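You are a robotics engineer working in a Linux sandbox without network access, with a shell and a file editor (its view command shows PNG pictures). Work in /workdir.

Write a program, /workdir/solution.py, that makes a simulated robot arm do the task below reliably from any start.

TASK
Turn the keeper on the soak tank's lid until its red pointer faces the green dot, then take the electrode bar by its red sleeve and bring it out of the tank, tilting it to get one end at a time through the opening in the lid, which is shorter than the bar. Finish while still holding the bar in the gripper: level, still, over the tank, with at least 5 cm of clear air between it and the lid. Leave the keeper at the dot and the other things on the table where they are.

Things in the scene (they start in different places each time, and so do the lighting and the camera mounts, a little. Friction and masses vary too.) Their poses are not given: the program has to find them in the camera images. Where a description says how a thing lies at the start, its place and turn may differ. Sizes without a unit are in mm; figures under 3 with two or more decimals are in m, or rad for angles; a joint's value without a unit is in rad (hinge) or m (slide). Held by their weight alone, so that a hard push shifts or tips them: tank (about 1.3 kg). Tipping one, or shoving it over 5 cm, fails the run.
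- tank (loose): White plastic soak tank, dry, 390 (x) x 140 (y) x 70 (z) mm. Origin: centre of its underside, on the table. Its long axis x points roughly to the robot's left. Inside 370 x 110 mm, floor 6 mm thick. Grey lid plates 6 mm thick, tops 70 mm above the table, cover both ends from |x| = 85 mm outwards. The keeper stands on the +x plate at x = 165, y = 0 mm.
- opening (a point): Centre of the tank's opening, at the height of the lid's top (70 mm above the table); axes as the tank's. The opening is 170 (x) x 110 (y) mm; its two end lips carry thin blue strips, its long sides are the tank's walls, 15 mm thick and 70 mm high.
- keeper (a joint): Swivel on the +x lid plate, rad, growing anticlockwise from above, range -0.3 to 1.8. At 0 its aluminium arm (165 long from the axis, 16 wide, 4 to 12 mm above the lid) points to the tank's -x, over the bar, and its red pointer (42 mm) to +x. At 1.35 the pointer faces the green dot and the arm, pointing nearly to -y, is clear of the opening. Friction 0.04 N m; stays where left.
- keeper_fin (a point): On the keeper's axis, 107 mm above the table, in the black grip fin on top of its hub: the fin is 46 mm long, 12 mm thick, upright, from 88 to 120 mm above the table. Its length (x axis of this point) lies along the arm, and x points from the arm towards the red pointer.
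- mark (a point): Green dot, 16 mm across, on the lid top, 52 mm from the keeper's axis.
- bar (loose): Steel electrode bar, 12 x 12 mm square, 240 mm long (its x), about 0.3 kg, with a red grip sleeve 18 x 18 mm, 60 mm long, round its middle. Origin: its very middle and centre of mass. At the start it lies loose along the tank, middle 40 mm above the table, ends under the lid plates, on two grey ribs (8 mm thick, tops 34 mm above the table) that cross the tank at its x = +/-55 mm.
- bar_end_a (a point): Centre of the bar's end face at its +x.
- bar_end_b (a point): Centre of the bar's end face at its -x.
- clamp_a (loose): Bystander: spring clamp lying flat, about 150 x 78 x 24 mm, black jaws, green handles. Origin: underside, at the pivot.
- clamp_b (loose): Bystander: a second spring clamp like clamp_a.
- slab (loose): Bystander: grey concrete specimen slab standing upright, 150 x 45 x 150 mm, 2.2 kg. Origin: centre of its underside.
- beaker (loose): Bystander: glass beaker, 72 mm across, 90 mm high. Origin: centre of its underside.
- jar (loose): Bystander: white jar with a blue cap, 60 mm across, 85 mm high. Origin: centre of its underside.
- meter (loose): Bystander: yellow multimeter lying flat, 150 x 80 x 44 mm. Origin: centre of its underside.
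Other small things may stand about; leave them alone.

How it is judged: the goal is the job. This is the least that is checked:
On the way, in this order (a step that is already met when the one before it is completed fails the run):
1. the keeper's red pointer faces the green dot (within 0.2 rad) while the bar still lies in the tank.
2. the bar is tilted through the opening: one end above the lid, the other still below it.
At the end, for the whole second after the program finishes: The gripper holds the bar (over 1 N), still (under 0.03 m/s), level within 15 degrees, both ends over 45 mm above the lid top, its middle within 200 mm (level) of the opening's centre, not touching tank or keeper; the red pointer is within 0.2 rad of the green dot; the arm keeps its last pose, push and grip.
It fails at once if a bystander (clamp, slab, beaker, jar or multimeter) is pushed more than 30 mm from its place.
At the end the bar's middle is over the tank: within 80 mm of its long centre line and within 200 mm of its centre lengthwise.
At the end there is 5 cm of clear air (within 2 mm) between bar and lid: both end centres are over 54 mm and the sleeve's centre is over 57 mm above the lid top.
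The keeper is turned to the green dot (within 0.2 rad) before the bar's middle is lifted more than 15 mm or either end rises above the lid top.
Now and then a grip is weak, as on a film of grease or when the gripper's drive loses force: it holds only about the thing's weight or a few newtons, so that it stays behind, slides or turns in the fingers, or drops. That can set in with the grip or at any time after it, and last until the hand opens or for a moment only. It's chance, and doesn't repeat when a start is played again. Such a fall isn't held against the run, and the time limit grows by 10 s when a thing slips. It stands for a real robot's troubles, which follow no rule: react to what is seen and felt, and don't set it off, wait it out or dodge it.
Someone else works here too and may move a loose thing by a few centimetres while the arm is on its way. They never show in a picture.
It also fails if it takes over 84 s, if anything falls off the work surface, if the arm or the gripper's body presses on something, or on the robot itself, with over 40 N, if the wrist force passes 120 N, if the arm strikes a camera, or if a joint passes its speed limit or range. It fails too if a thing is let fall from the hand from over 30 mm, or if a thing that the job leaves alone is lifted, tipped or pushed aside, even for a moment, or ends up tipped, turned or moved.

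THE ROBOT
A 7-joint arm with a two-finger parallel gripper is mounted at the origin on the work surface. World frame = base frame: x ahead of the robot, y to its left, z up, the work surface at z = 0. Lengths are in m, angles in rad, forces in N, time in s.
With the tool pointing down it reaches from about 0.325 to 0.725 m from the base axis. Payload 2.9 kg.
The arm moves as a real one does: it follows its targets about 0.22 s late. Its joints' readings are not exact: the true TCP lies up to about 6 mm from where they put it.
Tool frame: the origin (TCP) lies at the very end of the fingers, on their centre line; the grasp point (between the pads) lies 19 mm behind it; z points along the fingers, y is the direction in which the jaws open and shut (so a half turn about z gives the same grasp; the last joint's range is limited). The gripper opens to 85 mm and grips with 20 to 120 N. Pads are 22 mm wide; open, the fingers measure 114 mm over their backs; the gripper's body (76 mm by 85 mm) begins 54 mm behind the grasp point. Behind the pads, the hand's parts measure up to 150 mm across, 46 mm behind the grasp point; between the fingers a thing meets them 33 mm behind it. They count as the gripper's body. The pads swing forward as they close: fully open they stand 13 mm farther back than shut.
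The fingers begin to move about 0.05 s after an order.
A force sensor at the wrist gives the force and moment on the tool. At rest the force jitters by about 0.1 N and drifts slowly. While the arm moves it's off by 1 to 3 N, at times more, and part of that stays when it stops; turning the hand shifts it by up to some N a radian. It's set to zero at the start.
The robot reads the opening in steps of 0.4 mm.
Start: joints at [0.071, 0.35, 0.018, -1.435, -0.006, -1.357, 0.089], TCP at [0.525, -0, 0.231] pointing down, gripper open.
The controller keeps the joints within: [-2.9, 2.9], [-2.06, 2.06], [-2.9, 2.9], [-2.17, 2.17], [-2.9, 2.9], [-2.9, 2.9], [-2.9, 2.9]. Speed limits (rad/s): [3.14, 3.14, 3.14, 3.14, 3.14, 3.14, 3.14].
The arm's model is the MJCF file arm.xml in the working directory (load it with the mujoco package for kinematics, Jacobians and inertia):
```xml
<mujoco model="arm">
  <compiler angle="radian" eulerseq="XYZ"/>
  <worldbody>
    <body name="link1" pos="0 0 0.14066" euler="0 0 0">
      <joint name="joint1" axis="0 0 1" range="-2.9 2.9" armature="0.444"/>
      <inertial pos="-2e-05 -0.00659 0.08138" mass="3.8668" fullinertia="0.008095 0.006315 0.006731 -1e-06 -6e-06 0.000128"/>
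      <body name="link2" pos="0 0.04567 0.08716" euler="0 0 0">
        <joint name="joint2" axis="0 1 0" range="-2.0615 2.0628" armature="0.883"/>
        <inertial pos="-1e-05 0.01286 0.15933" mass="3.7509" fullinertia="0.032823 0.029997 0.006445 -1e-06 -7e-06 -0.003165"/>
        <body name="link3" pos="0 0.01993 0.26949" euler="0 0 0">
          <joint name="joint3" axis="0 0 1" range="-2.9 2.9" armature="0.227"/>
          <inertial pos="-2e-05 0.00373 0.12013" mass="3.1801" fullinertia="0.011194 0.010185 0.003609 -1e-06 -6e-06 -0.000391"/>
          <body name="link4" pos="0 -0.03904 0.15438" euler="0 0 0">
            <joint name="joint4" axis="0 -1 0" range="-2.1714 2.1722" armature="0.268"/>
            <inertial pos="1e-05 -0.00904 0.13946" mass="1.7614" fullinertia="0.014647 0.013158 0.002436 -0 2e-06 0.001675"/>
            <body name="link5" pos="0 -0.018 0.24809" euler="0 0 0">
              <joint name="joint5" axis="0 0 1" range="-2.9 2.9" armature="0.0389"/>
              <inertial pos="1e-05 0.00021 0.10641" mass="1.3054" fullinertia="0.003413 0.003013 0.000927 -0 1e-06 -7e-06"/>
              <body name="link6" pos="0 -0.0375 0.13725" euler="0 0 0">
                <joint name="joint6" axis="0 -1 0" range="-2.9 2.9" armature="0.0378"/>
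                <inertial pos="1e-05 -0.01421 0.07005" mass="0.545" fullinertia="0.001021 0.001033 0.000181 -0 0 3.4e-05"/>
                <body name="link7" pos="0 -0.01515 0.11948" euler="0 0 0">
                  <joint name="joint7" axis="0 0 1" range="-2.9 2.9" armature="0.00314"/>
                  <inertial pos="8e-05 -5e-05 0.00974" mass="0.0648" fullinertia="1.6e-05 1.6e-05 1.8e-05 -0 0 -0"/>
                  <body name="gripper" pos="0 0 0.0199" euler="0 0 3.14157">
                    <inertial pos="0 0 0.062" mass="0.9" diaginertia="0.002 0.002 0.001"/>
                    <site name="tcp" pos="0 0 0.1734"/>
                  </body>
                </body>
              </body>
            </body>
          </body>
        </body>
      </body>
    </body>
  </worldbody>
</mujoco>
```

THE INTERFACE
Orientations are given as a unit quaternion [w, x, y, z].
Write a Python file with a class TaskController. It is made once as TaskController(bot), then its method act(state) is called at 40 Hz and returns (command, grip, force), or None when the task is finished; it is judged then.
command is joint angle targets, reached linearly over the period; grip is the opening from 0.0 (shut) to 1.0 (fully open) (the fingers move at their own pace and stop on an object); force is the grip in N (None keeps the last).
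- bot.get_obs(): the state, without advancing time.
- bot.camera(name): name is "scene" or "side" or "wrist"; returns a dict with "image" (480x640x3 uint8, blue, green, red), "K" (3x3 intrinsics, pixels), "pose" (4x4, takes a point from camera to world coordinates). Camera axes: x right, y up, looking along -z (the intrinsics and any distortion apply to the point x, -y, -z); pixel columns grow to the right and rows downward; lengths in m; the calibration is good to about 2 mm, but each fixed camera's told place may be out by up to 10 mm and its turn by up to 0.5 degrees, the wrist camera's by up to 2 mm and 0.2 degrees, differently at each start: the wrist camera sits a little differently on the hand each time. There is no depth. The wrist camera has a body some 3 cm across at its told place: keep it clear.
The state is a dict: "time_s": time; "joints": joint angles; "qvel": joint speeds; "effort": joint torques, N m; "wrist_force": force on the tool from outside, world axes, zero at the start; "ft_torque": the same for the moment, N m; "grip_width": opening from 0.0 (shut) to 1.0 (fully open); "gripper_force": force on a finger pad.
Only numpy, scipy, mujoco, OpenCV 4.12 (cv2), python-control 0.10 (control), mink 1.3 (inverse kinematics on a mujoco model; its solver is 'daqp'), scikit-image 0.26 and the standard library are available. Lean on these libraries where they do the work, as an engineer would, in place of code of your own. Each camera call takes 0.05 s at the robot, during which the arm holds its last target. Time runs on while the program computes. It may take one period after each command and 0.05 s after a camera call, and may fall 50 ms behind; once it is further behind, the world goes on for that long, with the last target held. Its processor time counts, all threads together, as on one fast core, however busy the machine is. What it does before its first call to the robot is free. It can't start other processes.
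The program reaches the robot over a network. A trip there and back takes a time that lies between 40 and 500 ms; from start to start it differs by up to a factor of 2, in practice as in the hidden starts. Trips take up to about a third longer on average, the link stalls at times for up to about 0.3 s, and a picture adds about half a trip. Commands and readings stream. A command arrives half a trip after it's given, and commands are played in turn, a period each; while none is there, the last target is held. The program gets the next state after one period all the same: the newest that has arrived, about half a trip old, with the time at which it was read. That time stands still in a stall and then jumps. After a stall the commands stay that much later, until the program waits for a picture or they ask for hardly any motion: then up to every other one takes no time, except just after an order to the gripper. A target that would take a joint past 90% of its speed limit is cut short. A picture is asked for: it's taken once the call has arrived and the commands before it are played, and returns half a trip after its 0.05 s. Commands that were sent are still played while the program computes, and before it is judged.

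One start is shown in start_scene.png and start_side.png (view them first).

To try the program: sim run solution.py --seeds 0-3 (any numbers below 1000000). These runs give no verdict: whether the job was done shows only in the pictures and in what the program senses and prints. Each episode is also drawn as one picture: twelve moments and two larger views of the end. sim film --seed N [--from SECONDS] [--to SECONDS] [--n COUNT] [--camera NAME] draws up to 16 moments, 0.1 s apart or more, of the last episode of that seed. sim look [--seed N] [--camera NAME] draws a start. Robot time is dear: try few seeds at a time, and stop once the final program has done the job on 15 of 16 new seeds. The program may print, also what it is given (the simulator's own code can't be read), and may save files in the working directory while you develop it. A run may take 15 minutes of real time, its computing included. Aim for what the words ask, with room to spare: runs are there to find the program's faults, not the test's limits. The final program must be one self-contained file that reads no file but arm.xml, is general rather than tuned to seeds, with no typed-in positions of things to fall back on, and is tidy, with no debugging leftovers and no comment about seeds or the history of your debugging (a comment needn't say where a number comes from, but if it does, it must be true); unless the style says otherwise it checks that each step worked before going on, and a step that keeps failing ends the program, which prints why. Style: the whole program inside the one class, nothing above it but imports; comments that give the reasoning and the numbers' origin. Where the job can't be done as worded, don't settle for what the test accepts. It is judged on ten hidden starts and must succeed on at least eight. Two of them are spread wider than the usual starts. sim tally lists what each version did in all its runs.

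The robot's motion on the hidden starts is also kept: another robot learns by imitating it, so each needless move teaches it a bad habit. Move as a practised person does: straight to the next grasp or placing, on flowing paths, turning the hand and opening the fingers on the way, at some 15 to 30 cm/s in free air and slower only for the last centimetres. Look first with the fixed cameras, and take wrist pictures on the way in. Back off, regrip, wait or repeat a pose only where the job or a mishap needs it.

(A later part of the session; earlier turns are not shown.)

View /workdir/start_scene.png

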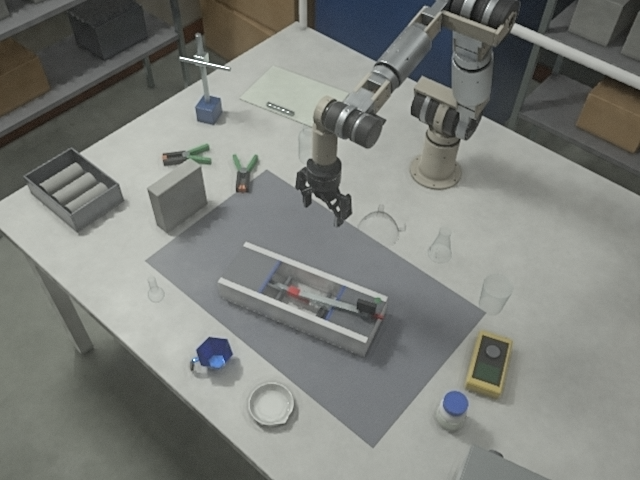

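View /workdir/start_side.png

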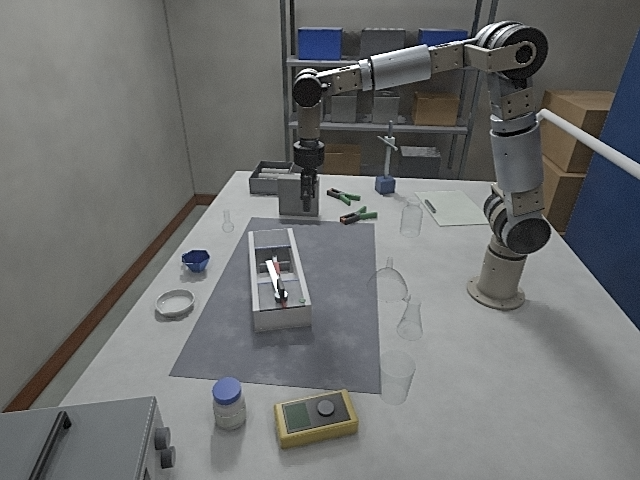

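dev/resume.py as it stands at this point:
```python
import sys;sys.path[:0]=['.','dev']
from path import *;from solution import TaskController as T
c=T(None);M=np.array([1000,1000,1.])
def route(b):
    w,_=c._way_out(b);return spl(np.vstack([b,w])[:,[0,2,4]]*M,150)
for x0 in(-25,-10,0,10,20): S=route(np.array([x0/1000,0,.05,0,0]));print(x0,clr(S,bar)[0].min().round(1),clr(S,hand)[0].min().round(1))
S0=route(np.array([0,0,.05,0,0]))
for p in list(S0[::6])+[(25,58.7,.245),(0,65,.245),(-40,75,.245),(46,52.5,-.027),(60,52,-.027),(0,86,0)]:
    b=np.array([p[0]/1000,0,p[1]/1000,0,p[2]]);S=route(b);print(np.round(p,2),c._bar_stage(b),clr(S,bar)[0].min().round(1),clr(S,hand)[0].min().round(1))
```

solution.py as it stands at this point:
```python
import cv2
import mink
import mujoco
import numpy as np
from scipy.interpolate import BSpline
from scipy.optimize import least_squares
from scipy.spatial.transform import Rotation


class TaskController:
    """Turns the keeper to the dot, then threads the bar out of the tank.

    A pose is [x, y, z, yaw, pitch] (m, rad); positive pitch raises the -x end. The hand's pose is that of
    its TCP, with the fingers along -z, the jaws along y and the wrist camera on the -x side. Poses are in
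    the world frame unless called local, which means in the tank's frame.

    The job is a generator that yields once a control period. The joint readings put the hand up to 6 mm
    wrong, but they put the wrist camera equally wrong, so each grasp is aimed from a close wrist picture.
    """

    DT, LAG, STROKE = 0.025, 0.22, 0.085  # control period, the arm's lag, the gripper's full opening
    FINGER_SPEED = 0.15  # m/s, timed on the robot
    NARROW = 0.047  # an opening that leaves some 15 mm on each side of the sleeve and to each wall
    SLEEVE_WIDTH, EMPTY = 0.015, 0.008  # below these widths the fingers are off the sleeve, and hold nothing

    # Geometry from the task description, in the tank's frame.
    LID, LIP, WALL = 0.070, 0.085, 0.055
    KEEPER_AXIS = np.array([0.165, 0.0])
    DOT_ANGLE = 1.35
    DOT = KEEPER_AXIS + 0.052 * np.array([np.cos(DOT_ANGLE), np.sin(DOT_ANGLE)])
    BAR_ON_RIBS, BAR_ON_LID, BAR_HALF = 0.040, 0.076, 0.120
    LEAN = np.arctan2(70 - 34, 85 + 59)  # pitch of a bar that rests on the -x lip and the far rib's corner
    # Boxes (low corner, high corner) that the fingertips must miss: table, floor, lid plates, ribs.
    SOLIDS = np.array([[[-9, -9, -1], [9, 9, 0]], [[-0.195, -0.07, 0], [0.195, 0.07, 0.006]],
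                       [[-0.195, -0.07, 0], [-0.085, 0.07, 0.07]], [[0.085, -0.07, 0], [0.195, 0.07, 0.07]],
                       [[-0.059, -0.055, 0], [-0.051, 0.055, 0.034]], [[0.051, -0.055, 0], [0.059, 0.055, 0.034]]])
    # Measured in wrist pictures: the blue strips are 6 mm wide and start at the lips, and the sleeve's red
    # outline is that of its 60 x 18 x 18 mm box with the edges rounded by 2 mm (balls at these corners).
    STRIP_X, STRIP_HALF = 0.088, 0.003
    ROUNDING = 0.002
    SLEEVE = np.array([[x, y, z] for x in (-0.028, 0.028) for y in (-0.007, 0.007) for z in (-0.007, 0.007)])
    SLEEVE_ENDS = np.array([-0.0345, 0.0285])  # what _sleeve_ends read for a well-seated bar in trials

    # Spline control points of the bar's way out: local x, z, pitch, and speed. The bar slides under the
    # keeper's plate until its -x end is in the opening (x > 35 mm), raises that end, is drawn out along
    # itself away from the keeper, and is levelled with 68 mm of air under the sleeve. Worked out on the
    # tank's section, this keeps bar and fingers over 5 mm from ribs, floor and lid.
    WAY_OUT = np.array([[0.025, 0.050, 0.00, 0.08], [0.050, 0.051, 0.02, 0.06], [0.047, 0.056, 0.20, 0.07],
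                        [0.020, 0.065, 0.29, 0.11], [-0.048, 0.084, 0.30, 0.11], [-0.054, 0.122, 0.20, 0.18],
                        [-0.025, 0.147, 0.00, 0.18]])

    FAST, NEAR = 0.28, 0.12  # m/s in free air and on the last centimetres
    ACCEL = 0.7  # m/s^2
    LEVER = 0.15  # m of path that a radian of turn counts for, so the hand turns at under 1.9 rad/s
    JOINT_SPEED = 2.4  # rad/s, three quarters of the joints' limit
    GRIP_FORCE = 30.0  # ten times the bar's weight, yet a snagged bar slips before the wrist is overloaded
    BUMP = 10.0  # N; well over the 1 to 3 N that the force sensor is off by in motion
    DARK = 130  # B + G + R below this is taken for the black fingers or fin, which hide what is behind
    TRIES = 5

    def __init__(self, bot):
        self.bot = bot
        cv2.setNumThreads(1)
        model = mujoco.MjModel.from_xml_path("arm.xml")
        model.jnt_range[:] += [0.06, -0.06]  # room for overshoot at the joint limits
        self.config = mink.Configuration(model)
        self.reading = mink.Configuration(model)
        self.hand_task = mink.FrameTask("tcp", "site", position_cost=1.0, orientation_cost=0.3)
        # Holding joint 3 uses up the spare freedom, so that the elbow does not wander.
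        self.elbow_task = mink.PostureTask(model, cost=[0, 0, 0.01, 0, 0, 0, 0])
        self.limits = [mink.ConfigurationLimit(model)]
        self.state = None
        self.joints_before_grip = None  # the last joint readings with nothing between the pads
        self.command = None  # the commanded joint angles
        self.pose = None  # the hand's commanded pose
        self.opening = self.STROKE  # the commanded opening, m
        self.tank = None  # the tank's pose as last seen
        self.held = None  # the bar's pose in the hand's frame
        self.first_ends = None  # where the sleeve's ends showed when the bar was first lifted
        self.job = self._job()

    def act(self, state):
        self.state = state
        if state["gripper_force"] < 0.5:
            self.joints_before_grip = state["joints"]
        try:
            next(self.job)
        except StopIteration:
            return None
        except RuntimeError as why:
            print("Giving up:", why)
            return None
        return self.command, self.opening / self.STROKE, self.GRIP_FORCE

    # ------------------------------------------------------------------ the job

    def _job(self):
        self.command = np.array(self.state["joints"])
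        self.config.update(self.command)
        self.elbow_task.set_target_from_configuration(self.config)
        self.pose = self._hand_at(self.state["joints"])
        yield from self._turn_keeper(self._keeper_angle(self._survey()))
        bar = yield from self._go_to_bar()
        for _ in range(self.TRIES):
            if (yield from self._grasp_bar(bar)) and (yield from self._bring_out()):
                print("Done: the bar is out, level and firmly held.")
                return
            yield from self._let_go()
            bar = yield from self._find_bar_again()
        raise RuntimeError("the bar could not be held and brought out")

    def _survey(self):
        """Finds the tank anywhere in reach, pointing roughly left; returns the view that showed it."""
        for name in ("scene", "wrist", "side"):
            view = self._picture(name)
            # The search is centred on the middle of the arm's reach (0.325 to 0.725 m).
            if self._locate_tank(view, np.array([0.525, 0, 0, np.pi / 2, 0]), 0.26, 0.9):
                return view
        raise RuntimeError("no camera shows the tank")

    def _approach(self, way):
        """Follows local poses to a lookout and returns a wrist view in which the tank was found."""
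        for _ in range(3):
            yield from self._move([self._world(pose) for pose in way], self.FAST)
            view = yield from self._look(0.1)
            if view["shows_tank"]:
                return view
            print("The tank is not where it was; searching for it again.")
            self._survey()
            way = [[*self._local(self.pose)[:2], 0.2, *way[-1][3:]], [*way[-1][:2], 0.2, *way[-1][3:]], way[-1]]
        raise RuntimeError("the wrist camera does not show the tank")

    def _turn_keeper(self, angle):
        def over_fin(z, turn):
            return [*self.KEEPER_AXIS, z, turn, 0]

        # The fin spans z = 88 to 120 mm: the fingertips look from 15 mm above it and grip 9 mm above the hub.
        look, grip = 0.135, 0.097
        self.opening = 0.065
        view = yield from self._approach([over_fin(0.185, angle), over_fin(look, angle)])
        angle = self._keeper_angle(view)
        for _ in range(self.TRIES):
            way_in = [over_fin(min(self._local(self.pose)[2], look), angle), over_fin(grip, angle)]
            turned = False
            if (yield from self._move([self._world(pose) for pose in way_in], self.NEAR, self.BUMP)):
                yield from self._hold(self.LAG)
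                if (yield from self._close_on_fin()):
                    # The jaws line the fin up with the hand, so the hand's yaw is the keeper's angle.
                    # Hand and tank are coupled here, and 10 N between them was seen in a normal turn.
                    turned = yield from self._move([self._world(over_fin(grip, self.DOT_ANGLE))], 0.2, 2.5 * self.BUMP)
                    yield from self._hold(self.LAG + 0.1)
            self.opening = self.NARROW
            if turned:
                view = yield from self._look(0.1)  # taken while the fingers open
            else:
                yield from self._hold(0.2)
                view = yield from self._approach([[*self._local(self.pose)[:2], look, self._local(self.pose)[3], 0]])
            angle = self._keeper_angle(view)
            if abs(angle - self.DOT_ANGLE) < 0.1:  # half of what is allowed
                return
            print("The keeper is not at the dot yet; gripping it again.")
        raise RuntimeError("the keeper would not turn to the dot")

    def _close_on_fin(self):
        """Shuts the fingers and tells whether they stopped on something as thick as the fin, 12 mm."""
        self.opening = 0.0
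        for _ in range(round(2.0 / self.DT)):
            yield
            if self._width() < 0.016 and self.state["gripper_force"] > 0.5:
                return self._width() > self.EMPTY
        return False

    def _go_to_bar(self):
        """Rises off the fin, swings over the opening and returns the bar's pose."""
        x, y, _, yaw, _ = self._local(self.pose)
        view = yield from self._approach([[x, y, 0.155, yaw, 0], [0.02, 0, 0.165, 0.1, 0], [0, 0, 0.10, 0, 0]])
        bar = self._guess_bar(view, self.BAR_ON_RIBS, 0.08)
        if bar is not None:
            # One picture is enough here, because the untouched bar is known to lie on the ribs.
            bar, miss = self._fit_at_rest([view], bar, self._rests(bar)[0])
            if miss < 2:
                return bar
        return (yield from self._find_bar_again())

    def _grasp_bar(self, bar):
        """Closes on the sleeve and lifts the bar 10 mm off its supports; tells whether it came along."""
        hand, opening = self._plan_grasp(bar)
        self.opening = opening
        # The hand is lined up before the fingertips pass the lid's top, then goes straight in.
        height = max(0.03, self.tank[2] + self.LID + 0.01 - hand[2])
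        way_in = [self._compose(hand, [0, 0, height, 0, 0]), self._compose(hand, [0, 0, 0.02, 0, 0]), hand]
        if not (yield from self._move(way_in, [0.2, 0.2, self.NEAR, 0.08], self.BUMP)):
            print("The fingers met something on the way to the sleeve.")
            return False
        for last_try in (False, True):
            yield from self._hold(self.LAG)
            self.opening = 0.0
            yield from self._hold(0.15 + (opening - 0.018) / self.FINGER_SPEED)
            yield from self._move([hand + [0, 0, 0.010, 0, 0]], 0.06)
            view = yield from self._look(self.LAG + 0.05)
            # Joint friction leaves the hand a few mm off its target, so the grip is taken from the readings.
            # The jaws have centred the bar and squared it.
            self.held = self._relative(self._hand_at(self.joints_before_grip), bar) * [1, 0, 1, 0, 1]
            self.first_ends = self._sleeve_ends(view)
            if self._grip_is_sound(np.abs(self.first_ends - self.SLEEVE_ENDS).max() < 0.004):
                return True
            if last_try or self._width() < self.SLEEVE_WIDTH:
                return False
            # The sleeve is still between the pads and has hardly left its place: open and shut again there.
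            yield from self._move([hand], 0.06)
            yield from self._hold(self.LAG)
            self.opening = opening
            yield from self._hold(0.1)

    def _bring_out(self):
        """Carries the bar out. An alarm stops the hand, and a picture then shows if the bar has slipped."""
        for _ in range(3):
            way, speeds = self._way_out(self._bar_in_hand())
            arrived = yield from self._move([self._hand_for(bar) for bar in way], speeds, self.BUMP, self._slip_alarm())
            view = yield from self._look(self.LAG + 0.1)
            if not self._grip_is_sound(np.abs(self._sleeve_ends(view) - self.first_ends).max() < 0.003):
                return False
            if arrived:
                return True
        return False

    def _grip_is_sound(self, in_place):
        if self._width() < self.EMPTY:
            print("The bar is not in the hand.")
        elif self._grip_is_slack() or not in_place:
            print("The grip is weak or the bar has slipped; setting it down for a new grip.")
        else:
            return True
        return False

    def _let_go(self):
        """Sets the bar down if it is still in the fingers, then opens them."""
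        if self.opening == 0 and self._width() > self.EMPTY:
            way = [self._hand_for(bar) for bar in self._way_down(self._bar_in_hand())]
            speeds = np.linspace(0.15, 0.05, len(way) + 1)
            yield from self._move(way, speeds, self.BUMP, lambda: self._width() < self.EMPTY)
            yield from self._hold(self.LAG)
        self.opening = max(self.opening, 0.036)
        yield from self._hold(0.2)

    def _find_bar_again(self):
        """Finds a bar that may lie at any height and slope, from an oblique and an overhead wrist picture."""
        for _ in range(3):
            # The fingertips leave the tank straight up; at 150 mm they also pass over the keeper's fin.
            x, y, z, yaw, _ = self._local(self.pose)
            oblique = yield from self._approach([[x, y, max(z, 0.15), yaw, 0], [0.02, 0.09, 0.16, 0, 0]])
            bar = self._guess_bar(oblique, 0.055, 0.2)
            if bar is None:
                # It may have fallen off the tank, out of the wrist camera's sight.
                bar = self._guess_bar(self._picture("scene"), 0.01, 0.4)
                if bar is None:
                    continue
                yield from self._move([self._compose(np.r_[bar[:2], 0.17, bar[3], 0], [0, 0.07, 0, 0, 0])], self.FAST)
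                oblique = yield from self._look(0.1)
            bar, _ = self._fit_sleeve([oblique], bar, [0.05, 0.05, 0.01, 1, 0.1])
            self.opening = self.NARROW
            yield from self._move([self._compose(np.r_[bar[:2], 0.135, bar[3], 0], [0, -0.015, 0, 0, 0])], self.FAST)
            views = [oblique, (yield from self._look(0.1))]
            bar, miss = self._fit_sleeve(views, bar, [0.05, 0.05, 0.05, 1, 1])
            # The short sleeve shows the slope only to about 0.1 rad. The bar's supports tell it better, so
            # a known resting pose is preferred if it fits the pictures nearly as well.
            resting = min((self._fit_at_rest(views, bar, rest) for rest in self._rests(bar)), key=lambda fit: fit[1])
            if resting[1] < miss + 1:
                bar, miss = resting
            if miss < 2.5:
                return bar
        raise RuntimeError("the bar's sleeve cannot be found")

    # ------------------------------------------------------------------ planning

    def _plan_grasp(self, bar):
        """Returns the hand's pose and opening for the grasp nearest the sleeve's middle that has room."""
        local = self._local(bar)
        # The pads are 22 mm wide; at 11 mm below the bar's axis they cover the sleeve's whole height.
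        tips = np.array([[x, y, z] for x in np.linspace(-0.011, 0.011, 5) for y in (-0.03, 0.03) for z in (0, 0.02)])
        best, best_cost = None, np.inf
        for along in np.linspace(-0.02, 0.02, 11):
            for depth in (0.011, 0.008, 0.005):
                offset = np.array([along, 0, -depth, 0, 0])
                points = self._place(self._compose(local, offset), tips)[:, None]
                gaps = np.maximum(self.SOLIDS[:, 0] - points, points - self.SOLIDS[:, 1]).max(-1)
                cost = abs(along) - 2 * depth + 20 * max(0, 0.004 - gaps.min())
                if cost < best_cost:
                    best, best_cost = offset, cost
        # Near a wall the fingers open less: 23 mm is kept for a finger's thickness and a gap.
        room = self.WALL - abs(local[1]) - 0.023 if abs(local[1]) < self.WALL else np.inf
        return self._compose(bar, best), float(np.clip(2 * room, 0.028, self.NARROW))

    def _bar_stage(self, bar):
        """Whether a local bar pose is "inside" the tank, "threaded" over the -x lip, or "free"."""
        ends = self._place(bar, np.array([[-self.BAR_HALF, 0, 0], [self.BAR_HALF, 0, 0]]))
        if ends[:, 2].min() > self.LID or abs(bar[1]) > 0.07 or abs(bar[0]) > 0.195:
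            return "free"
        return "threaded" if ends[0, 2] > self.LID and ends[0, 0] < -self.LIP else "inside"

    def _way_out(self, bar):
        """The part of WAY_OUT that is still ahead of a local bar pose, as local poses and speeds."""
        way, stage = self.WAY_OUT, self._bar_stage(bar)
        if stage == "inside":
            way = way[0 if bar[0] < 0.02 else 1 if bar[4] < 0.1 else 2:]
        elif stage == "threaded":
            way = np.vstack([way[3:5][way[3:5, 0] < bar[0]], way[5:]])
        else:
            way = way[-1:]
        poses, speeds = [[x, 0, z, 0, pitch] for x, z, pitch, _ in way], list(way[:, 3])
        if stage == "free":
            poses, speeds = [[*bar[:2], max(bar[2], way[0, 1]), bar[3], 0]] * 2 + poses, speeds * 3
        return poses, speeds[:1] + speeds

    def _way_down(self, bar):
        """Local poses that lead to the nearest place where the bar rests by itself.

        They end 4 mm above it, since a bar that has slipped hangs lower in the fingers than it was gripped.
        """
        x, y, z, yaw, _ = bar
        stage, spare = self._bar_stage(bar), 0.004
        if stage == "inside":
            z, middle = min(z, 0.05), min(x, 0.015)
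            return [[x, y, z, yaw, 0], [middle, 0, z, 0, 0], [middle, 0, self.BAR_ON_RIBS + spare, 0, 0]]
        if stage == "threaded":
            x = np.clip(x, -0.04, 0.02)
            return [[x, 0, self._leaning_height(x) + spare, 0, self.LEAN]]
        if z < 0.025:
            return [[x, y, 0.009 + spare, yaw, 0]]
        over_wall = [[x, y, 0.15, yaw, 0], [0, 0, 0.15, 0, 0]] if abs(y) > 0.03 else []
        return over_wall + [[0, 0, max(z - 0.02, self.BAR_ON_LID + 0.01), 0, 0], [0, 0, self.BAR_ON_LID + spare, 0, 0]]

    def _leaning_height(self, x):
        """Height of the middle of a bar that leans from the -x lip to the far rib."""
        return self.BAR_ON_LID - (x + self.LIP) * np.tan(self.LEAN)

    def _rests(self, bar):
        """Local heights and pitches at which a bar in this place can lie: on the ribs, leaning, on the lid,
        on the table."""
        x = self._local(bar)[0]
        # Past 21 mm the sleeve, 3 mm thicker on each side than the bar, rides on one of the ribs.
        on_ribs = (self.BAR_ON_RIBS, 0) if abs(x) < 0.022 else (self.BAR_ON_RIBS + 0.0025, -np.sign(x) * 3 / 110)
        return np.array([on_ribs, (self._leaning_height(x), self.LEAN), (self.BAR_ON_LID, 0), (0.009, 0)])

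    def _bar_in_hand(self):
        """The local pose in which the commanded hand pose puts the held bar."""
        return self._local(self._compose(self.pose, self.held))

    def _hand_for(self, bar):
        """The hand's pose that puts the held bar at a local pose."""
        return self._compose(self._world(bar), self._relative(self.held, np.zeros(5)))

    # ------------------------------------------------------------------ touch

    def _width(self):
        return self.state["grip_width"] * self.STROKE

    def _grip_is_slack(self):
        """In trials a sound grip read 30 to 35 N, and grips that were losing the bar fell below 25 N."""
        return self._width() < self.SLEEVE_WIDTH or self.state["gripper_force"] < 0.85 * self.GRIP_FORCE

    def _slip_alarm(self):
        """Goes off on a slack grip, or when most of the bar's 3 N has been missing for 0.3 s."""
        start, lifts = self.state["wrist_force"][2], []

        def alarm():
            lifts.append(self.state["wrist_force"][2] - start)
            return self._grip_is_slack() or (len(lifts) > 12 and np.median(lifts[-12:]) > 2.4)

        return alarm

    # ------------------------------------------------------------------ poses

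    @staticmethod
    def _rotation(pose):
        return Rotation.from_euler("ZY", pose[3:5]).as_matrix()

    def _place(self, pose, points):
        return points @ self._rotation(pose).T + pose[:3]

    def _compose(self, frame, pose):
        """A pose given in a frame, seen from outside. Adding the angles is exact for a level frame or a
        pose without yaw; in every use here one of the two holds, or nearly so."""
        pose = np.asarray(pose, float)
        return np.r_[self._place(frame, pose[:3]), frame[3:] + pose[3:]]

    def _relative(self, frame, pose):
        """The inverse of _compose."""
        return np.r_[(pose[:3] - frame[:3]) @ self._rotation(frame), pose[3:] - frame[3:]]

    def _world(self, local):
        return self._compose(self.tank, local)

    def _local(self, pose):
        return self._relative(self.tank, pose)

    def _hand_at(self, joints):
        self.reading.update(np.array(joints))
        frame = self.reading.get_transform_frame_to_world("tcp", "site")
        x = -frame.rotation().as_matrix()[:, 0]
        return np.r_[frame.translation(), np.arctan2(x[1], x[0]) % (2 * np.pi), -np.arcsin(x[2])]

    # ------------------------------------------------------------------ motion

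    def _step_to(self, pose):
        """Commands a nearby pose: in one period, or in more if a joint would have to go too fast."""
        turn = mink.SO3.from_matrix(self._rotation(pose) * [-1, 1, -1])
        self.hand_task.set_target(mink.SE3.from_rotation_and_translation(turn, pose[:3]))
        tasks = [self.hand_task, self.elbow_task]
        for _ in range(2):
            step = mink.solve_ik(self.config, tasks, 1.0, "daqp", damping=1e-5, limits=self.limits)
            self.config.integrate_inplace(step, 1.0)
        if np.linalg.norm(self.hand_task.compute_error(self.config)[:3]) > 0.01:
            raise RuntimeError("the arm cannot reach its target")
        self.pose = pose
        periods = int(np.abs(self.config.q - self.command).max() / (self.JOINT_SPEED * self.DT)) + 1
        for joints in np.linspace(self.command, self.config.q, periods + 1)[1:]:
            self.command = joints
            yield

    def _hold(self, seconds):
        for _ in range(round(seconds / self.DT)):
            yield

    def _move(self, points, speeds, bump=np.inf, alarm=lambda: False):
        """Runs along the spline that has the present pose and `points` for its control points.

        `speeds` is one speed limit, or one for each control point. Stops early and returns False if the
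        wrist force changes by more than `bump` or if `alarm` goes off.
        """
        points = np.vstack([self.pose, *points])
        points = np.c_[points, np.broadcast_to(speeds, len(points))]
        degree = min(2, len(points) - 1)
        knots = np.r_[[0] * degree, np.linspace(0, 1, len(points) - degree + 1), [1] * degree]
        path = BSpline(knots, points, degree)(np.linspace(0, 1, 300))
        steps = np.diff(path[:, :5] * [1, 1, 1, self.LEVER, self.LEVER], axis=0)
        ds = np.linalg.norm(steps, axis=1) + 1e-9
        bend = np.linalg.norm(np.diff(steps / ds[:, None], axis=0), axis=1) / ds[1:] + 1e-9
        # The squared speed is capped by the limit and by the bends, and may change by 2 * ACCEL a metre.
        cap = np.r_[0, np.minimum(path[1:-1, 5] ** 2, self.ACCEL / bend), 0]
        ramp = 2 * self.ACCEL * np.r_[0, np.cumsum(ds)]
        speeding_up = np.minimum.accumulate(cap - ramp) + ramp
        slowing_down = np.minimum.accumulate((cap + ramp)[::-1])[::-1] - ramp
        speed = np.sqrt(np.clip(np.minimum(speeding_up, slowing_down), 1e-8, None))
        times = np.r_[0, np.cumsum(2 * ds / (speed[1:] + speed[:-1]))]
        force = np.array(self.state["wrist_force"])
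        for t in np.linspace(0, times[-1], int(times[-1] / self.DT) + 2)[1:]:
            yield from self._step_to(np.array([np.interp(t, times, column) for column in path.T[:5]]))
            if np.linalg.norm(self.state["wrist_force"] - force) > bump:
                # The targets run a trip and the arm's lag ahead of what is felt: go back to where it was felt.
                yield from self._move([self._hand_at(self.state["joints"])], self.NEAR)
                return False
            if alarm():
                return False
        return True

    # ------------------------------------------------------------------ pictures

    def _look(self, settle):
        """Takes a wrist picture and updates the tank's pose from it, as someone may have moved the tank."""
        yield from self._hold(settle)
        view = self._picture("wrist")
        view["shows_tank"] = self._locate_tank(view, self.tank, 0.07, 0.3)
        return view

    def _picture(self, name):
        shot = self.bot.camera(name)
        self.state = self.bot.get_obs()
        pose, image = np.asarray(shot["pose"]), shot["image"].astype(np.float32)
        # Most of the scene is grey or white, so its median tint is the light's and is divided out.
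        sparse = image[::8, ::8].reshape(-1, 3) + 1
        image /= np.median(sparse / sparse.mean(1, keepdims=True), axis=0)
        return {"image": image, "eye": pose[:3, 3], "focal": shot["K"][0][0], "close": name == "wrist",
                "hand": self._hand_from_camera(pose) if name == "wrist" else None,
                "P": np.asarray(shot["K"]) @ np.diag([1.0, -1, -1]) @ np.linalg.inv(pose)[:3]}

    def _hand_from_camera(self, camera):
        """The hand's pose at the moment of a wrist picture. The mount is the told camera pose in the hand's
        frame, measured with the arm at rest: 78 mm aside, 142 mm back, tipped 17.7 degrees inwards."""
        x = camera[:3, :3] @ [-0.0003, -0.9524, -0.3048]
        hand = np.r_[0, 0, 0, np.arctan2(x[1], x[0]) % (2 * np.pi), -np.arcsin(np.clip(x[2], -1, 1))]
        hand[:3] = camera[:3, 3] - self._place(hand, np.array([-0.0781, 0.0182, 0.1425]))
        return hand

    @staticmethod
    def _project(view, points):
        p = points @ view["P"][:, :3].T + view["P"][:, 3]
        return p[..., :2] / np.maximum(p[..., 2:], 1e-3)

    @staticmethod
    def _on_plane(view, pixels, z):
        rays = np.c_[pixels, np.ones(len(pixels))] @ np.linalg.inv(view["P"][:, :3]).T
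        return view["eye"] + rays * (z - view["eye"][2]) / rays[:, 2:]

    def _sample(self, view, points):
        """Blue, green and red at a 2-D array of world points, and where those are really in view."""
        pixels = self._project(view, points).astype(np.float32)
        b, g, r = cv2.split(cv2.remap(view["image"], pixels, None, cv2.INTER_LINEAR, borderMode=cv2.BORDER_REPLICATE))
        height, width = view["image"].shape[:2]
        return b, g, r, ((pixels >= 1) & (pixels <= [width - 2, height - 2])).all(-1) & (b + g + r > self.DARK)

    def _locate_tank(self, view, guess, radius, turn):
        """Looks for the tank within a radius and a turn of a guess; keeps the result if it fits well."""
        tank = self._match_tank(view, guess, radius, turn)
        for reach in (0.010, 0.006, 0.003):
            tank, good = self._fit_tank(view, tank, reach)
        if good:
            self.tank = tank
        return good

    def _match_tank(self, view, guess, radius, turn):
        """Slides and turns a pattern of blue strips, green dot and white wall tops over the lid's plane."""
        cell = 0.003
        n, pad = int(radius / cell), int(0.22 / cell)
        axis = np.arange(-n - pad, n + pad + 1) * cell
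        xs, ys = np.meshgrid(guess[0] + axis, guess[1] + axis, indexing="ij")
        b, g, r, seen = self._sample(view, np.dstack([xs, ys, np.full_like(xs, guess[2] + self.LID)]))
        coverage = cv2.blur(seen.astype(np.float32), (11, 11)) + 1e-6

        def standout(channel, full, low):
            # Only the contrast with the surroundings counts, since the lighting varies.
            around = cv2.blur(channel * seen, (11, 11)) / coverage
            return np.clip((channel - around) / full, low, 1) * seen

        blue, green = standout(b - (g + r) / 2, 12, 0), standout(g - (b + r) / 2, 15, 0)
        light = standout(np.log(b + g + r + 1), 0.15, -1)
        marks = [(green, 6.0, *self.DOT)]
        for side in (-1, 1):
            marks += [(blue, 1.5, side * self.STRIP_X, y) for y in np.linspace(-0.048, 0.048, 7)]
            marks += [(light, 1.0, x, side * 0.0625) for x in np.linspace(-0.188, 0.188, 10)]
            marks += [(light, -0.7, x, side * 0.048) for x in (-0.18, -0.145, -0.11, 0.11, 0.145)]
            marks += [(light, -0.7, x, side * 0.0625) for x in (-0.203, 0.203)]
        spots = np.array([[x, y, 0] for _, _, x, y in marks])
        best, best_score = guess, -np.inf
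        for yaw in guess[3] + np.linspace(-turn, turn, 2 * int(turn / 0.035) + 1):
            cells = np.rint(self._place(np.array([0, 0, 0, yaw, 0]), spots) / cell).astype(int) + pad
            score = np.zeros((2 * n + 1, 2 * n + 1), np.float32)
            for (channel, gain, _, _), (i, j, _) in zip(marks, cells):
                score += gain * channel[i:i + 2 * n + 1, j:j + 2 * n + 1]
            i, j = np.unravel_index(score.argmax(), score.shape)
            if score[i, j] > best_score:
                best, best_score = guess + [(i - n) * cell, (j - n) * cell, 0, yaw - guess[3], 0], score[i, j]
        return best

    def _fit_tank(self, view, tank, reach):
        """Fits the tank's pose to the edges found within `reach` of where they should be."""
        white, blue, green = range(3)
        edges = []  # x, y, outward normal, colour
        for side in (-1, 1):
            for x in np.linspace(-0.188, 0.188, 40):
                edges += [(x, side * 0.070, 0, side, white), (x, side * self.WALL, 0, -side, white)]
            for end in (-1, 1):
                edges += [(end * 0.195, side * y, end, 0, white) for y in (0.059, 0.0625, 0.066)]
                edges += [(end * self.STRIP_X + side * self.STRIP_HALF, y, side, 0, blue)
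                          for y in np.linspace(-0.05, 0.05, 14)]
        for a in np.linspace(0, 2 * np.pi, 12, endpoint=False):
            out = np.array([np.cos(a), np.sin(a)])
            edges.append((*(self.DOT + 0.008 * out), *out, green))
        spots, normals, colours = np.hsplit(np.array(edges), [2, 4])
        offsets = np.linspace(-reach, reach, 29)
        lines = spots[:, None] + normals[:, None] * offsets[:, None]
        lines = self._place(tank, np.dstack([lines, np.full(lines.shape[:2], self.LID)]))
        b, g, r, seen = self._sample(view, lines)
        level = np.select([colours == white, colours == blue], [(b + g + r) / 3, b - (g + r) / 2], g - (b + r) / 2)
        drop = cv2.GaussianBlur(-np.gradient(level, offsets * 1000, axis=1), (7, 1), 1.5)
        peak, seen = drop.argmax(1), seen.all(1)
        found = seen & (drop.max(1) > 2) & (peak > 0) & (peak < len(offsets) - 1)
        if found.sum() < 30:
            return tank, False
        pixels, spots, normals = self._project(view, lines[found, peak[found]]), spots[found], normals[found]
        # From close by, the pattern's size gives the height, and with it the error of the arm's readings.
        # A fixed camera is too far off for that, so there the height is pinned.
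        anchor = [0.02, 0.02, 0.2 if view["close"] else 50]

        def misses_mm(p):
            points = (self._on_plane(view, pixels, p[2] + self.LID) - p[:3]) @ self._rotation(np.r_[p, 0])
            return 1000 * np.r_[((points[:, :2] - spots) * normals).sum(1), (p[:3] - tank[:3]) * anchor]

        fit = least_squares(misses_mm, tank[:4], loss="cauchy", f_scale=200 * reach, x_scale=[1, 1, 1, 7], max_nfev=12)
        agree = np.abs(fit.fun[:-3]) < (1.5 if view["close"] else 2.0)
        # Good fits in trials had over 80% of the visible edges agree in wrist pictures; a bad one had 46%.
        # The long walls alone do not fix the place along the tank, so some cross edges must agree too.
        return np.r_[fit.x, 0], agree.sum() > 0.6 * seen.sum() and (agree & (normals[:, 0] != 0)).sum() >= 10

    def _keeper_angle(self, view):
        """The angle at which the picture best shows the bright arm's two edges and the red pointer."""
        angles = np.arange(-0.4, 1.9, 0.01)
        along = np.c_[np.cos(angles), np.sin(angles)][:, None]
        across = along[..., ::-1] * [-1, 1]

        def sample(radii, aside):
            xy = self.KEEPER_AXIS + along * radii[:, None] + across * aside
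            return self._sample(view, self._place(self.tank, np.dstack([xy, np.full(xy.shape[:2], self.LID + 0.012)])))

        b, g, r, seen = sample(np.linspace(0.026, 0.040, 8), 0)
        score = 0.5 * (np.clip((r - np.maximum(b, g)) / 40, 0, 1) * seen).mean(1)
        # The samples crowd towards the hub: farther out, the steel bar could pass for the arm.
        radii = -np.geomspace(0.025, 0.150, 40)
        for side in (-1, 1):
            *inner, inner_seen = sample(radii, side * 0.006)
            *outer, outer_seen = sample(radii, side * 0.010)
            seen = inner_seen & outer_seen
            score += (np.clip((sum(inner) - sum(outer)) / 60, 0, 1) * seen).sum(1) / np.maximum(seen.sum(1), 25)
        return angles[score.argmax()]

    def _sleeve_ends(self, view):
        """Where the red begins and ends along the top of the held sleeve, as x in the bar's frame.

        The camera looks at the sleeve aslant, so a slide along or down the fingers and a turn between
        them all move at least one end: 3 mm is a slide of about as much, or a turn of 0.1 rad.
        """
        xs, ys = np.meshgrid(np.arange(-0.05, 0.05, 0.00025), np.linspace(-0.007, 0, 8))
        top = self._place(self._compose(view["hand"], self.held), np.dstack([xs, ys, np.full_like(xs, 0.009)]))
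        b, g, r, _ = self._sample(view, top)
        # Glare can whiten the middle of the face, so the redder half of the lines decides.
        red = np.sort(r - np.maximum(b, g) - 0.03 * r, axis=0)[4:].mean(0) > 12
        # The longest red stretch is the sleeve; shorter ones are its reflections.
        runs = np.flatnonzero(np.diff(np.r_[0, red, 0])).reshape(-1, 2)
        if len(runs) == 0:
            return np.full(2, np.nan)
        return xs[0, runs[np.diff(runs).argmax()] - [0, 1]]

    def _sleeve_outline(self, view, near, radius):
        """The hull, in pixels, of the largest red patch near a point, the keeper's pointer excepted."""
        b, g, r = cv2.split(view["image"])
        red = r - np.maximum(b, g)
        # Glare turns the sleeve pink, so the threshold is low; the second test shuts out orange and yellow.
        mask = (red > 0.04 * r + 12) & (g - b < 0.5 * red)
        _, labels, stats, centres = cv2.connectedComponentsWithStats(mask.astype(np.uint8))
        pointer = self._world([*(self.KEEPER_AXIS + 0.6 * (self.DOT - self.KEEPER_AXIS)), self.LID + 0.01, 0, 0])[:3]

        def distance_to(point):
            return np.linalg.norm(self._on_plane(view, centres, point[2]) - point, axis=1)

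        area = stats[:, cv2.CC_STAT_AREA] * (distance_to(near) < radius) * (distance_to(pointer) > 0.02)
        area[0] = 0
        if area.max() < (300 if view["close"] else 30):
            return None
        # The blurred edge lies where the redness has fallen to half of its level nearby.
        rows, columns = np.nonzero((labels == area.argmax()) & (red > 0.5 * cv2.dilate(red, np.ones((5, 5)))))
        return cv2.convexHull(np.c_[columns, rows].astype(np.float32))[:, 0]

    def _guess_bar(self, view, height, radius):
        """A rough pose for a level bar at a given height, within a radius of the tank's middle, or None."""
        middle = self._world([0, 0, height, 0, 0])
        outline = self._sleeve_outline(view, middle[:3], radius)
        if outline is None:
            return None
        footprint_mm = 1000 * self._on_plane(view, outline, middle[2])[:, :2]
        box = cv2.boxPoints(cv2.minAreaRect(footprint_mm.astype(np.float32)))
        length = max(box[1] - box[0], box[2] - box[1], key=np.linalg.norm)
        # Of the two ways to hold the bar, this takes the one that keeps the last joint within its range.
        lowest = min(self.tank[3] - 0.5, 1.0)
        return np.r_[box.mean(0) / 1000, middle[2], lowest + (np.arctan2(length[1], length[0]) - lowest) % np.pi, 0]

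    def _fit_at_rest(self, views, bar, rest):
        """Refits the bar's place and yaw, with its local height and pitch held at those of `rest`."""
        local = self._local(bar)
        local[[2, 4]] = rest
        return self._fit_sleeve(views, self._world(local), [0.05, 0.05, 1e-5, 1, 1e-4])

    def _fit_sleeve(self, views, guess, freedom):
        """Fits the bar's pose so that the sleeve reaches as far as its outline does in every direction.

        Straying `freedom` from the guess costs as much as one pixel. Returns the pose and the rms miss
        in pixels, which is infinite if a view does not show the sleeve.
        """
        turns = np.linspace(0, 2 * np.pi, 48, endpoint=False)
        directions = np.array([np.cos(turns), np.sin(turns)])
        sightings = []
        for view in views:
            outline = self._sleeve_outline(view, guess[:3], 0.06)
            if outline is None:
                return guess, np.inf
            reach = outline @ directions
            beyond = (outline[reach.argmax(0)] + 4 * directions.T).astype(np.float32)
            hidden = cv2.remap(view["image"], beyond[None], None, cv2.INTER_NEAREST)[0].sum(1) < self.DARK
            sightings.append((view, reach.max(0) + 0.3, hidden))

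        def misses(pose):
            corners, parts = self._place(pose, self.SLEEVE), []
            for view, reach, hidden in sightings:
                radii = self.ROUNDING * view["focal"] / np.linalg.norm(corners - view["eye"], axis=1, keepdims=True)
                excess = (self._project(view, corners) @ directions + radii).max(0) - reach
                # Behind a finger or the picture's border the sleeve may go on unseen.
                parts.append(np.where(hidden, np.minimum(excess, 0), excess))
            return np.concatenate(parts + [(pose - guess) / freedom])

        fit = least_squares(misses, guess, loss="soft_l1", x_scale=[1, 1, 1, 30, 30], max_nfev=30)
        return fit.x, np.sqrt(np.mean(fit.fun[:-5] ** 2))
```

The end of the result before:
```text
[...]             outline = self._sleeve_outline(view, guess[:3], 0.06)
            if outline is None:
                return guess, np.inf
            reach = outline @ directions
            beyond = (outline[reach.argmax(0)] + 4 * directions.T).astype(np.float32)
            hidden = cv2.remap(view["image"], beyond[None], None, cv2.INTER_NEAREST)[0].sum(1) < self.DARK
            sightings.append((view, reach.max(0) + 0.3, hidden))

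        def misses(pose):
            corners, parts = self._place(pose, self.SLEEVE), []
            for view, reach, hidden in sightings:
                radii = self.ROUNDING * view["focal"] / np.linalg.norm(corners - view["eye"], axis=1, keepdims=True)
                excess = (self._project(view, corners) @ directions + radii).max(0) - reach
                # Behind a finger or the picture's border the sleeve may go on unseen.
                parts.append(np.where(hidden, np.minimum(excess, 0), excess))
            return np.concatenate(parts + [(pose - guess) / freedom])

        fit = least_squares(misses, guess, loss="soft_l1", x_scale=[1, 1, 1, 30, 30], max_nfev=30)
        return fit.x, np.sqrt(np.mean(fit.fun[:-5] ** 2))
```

```bash
cd /workdir; python - <<'E'
for f in('solution.py','dev/sol_dev.py'):
    s=open(f).read()
    a="        if ends[:, 2].min() > self.LID or abs"
    assert a in s
    s=s.replace(a,"""        # A tilted bar that has slipped hangs lower than thought, so its low end must be 20 mm clear.
        clear = self.LID + (0.02 if bar[4] > 0.15 else 0)
        if ends[:, 2].min() > clear or abs""")
    open(f,'w').write(s)
E
python dev/resume.py | tail -13; sim run solution.py --seeds 100-107
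```

```text
[-33.96  82.29   0.29] threaded 10.7 27.8
[-43.35  89.04   0.28] threaded 11.7 26.9
[-49.12  96.89   0.27] threaded 16.8 29.5
[-51.27 105.84   0.24] threaded 20.9 34.5
[-49.71 115.58   0.2 ] free 24.0 43.2
[-44.41 126.03   0.15] free 34.4 54.6
[-3.5380e+01  1.3718e+02  7.0000e-02] free 49.7 68.4
[25.   58.7   0.24] threaded 8.7 21.3
[ 0.   65.    0.24] threaded 8.1 29.4
[-40.    75.     0.24] threaded 9.8 26.2
[ 4.60e+01  5.25e+01 -3.00e-02] inside 2.3 6.7
[ 6.0e+01  5.2e+01 -3.0e-02] inside 2.2 6.7
[ 0 86  0] free 10.0 57.3
seed 100: ran (16.05 s, 0.06 s of it while the program computed)
  peaks (forces smoothed over 0.04 s; joint_speed as a share of its limit): {'wrist_N': 7.47, 'joint_speed': 0.5}
  printed:
    Done: the bar is out, level and firmly held.
seed 101: ran (17.87 s, 0.06 s of it while the program computed)
  peaks (forces smoothed over 0.04 s; joint_speed as a share of its limit): {'wrist_N': 3.95, 'joint_speed': 0.55}
  printed:
    Done: the bar is out, level and firmly held.
seed 102: ran (17.74 s, 0.07 s of it while the program computed)
  peaks (forces smoothed over 0.04 s; joint_speed as a share of its limit): {'wrist_N': 3.09, 'joint_speed': 0.52}
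  printed:
    Done: the bar is out, level and firmly held.
seed 103: ran (17.46 s, 0.06 s of it while the program computed)
  peaks (forces smoothed over 0.04 s; joint_speed as a share of its limit): {'wrist_N': 5.25, 'joint_speed': 0.5}
  printed:
    Done: the bar is out, level and firmly held.
seed 104: ran (16.68 s)
  peaks (forces smoothed over 0.04 s; joint_speed as a share of its limit): {'wrist_N': 7.57, 'joint_speed': 0.6}
  printed:
    Done: the bar is out, level and firmly held.
seed 105: ran (16.2 s, 0.06 s of it while the program computed)
  peaks (forces smoothed over 0.04 s; joint_speed as a share of its limit): {'wrist_N': 4.44, 'joint_speed': 0.54}
  printed:
    Done: the bar is out, level and firmly held.
seed 106: ran (15.52 s, 0.05 s of it while the program computed)
  peaks (forces smoothed over 0.04 s; joint_speed as a share of its limit): {'wrist_N': 3.09, 'joint_speed': 0.55}
  printed:
    Done: the bar is out, level and firmly held.
seed 107: ran (16.53 s)
  peaks (forces smoothed over 0.04 s; joint_speed as a share of its limit): {'wrist_N': 5.63, 'joint_speed': 0.55}
  printed:
    Done: the bar is out, level and firmly held.
seed 100 drawn, picture: /workdir/pics/film_38_100.png
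seed 101 drawn, picture: /workdir/pics/film_38_101.png
seed 102 drawn, picture: /workdir/pics/film_38_102.png
seed 103 drawn, picture: /workdir/pics/film_38_103.png
seed 104 drawn, picture: /workdir/pics/film_38_104.png
seed 105 drawn, picture: /workdir/pics/film_38_105.png
seed 106 drawn, picture: /workdir/pics/film_38_106.png
seed 107 drawn, picture: /workdir/pics/film_38_107.png
8 run
```

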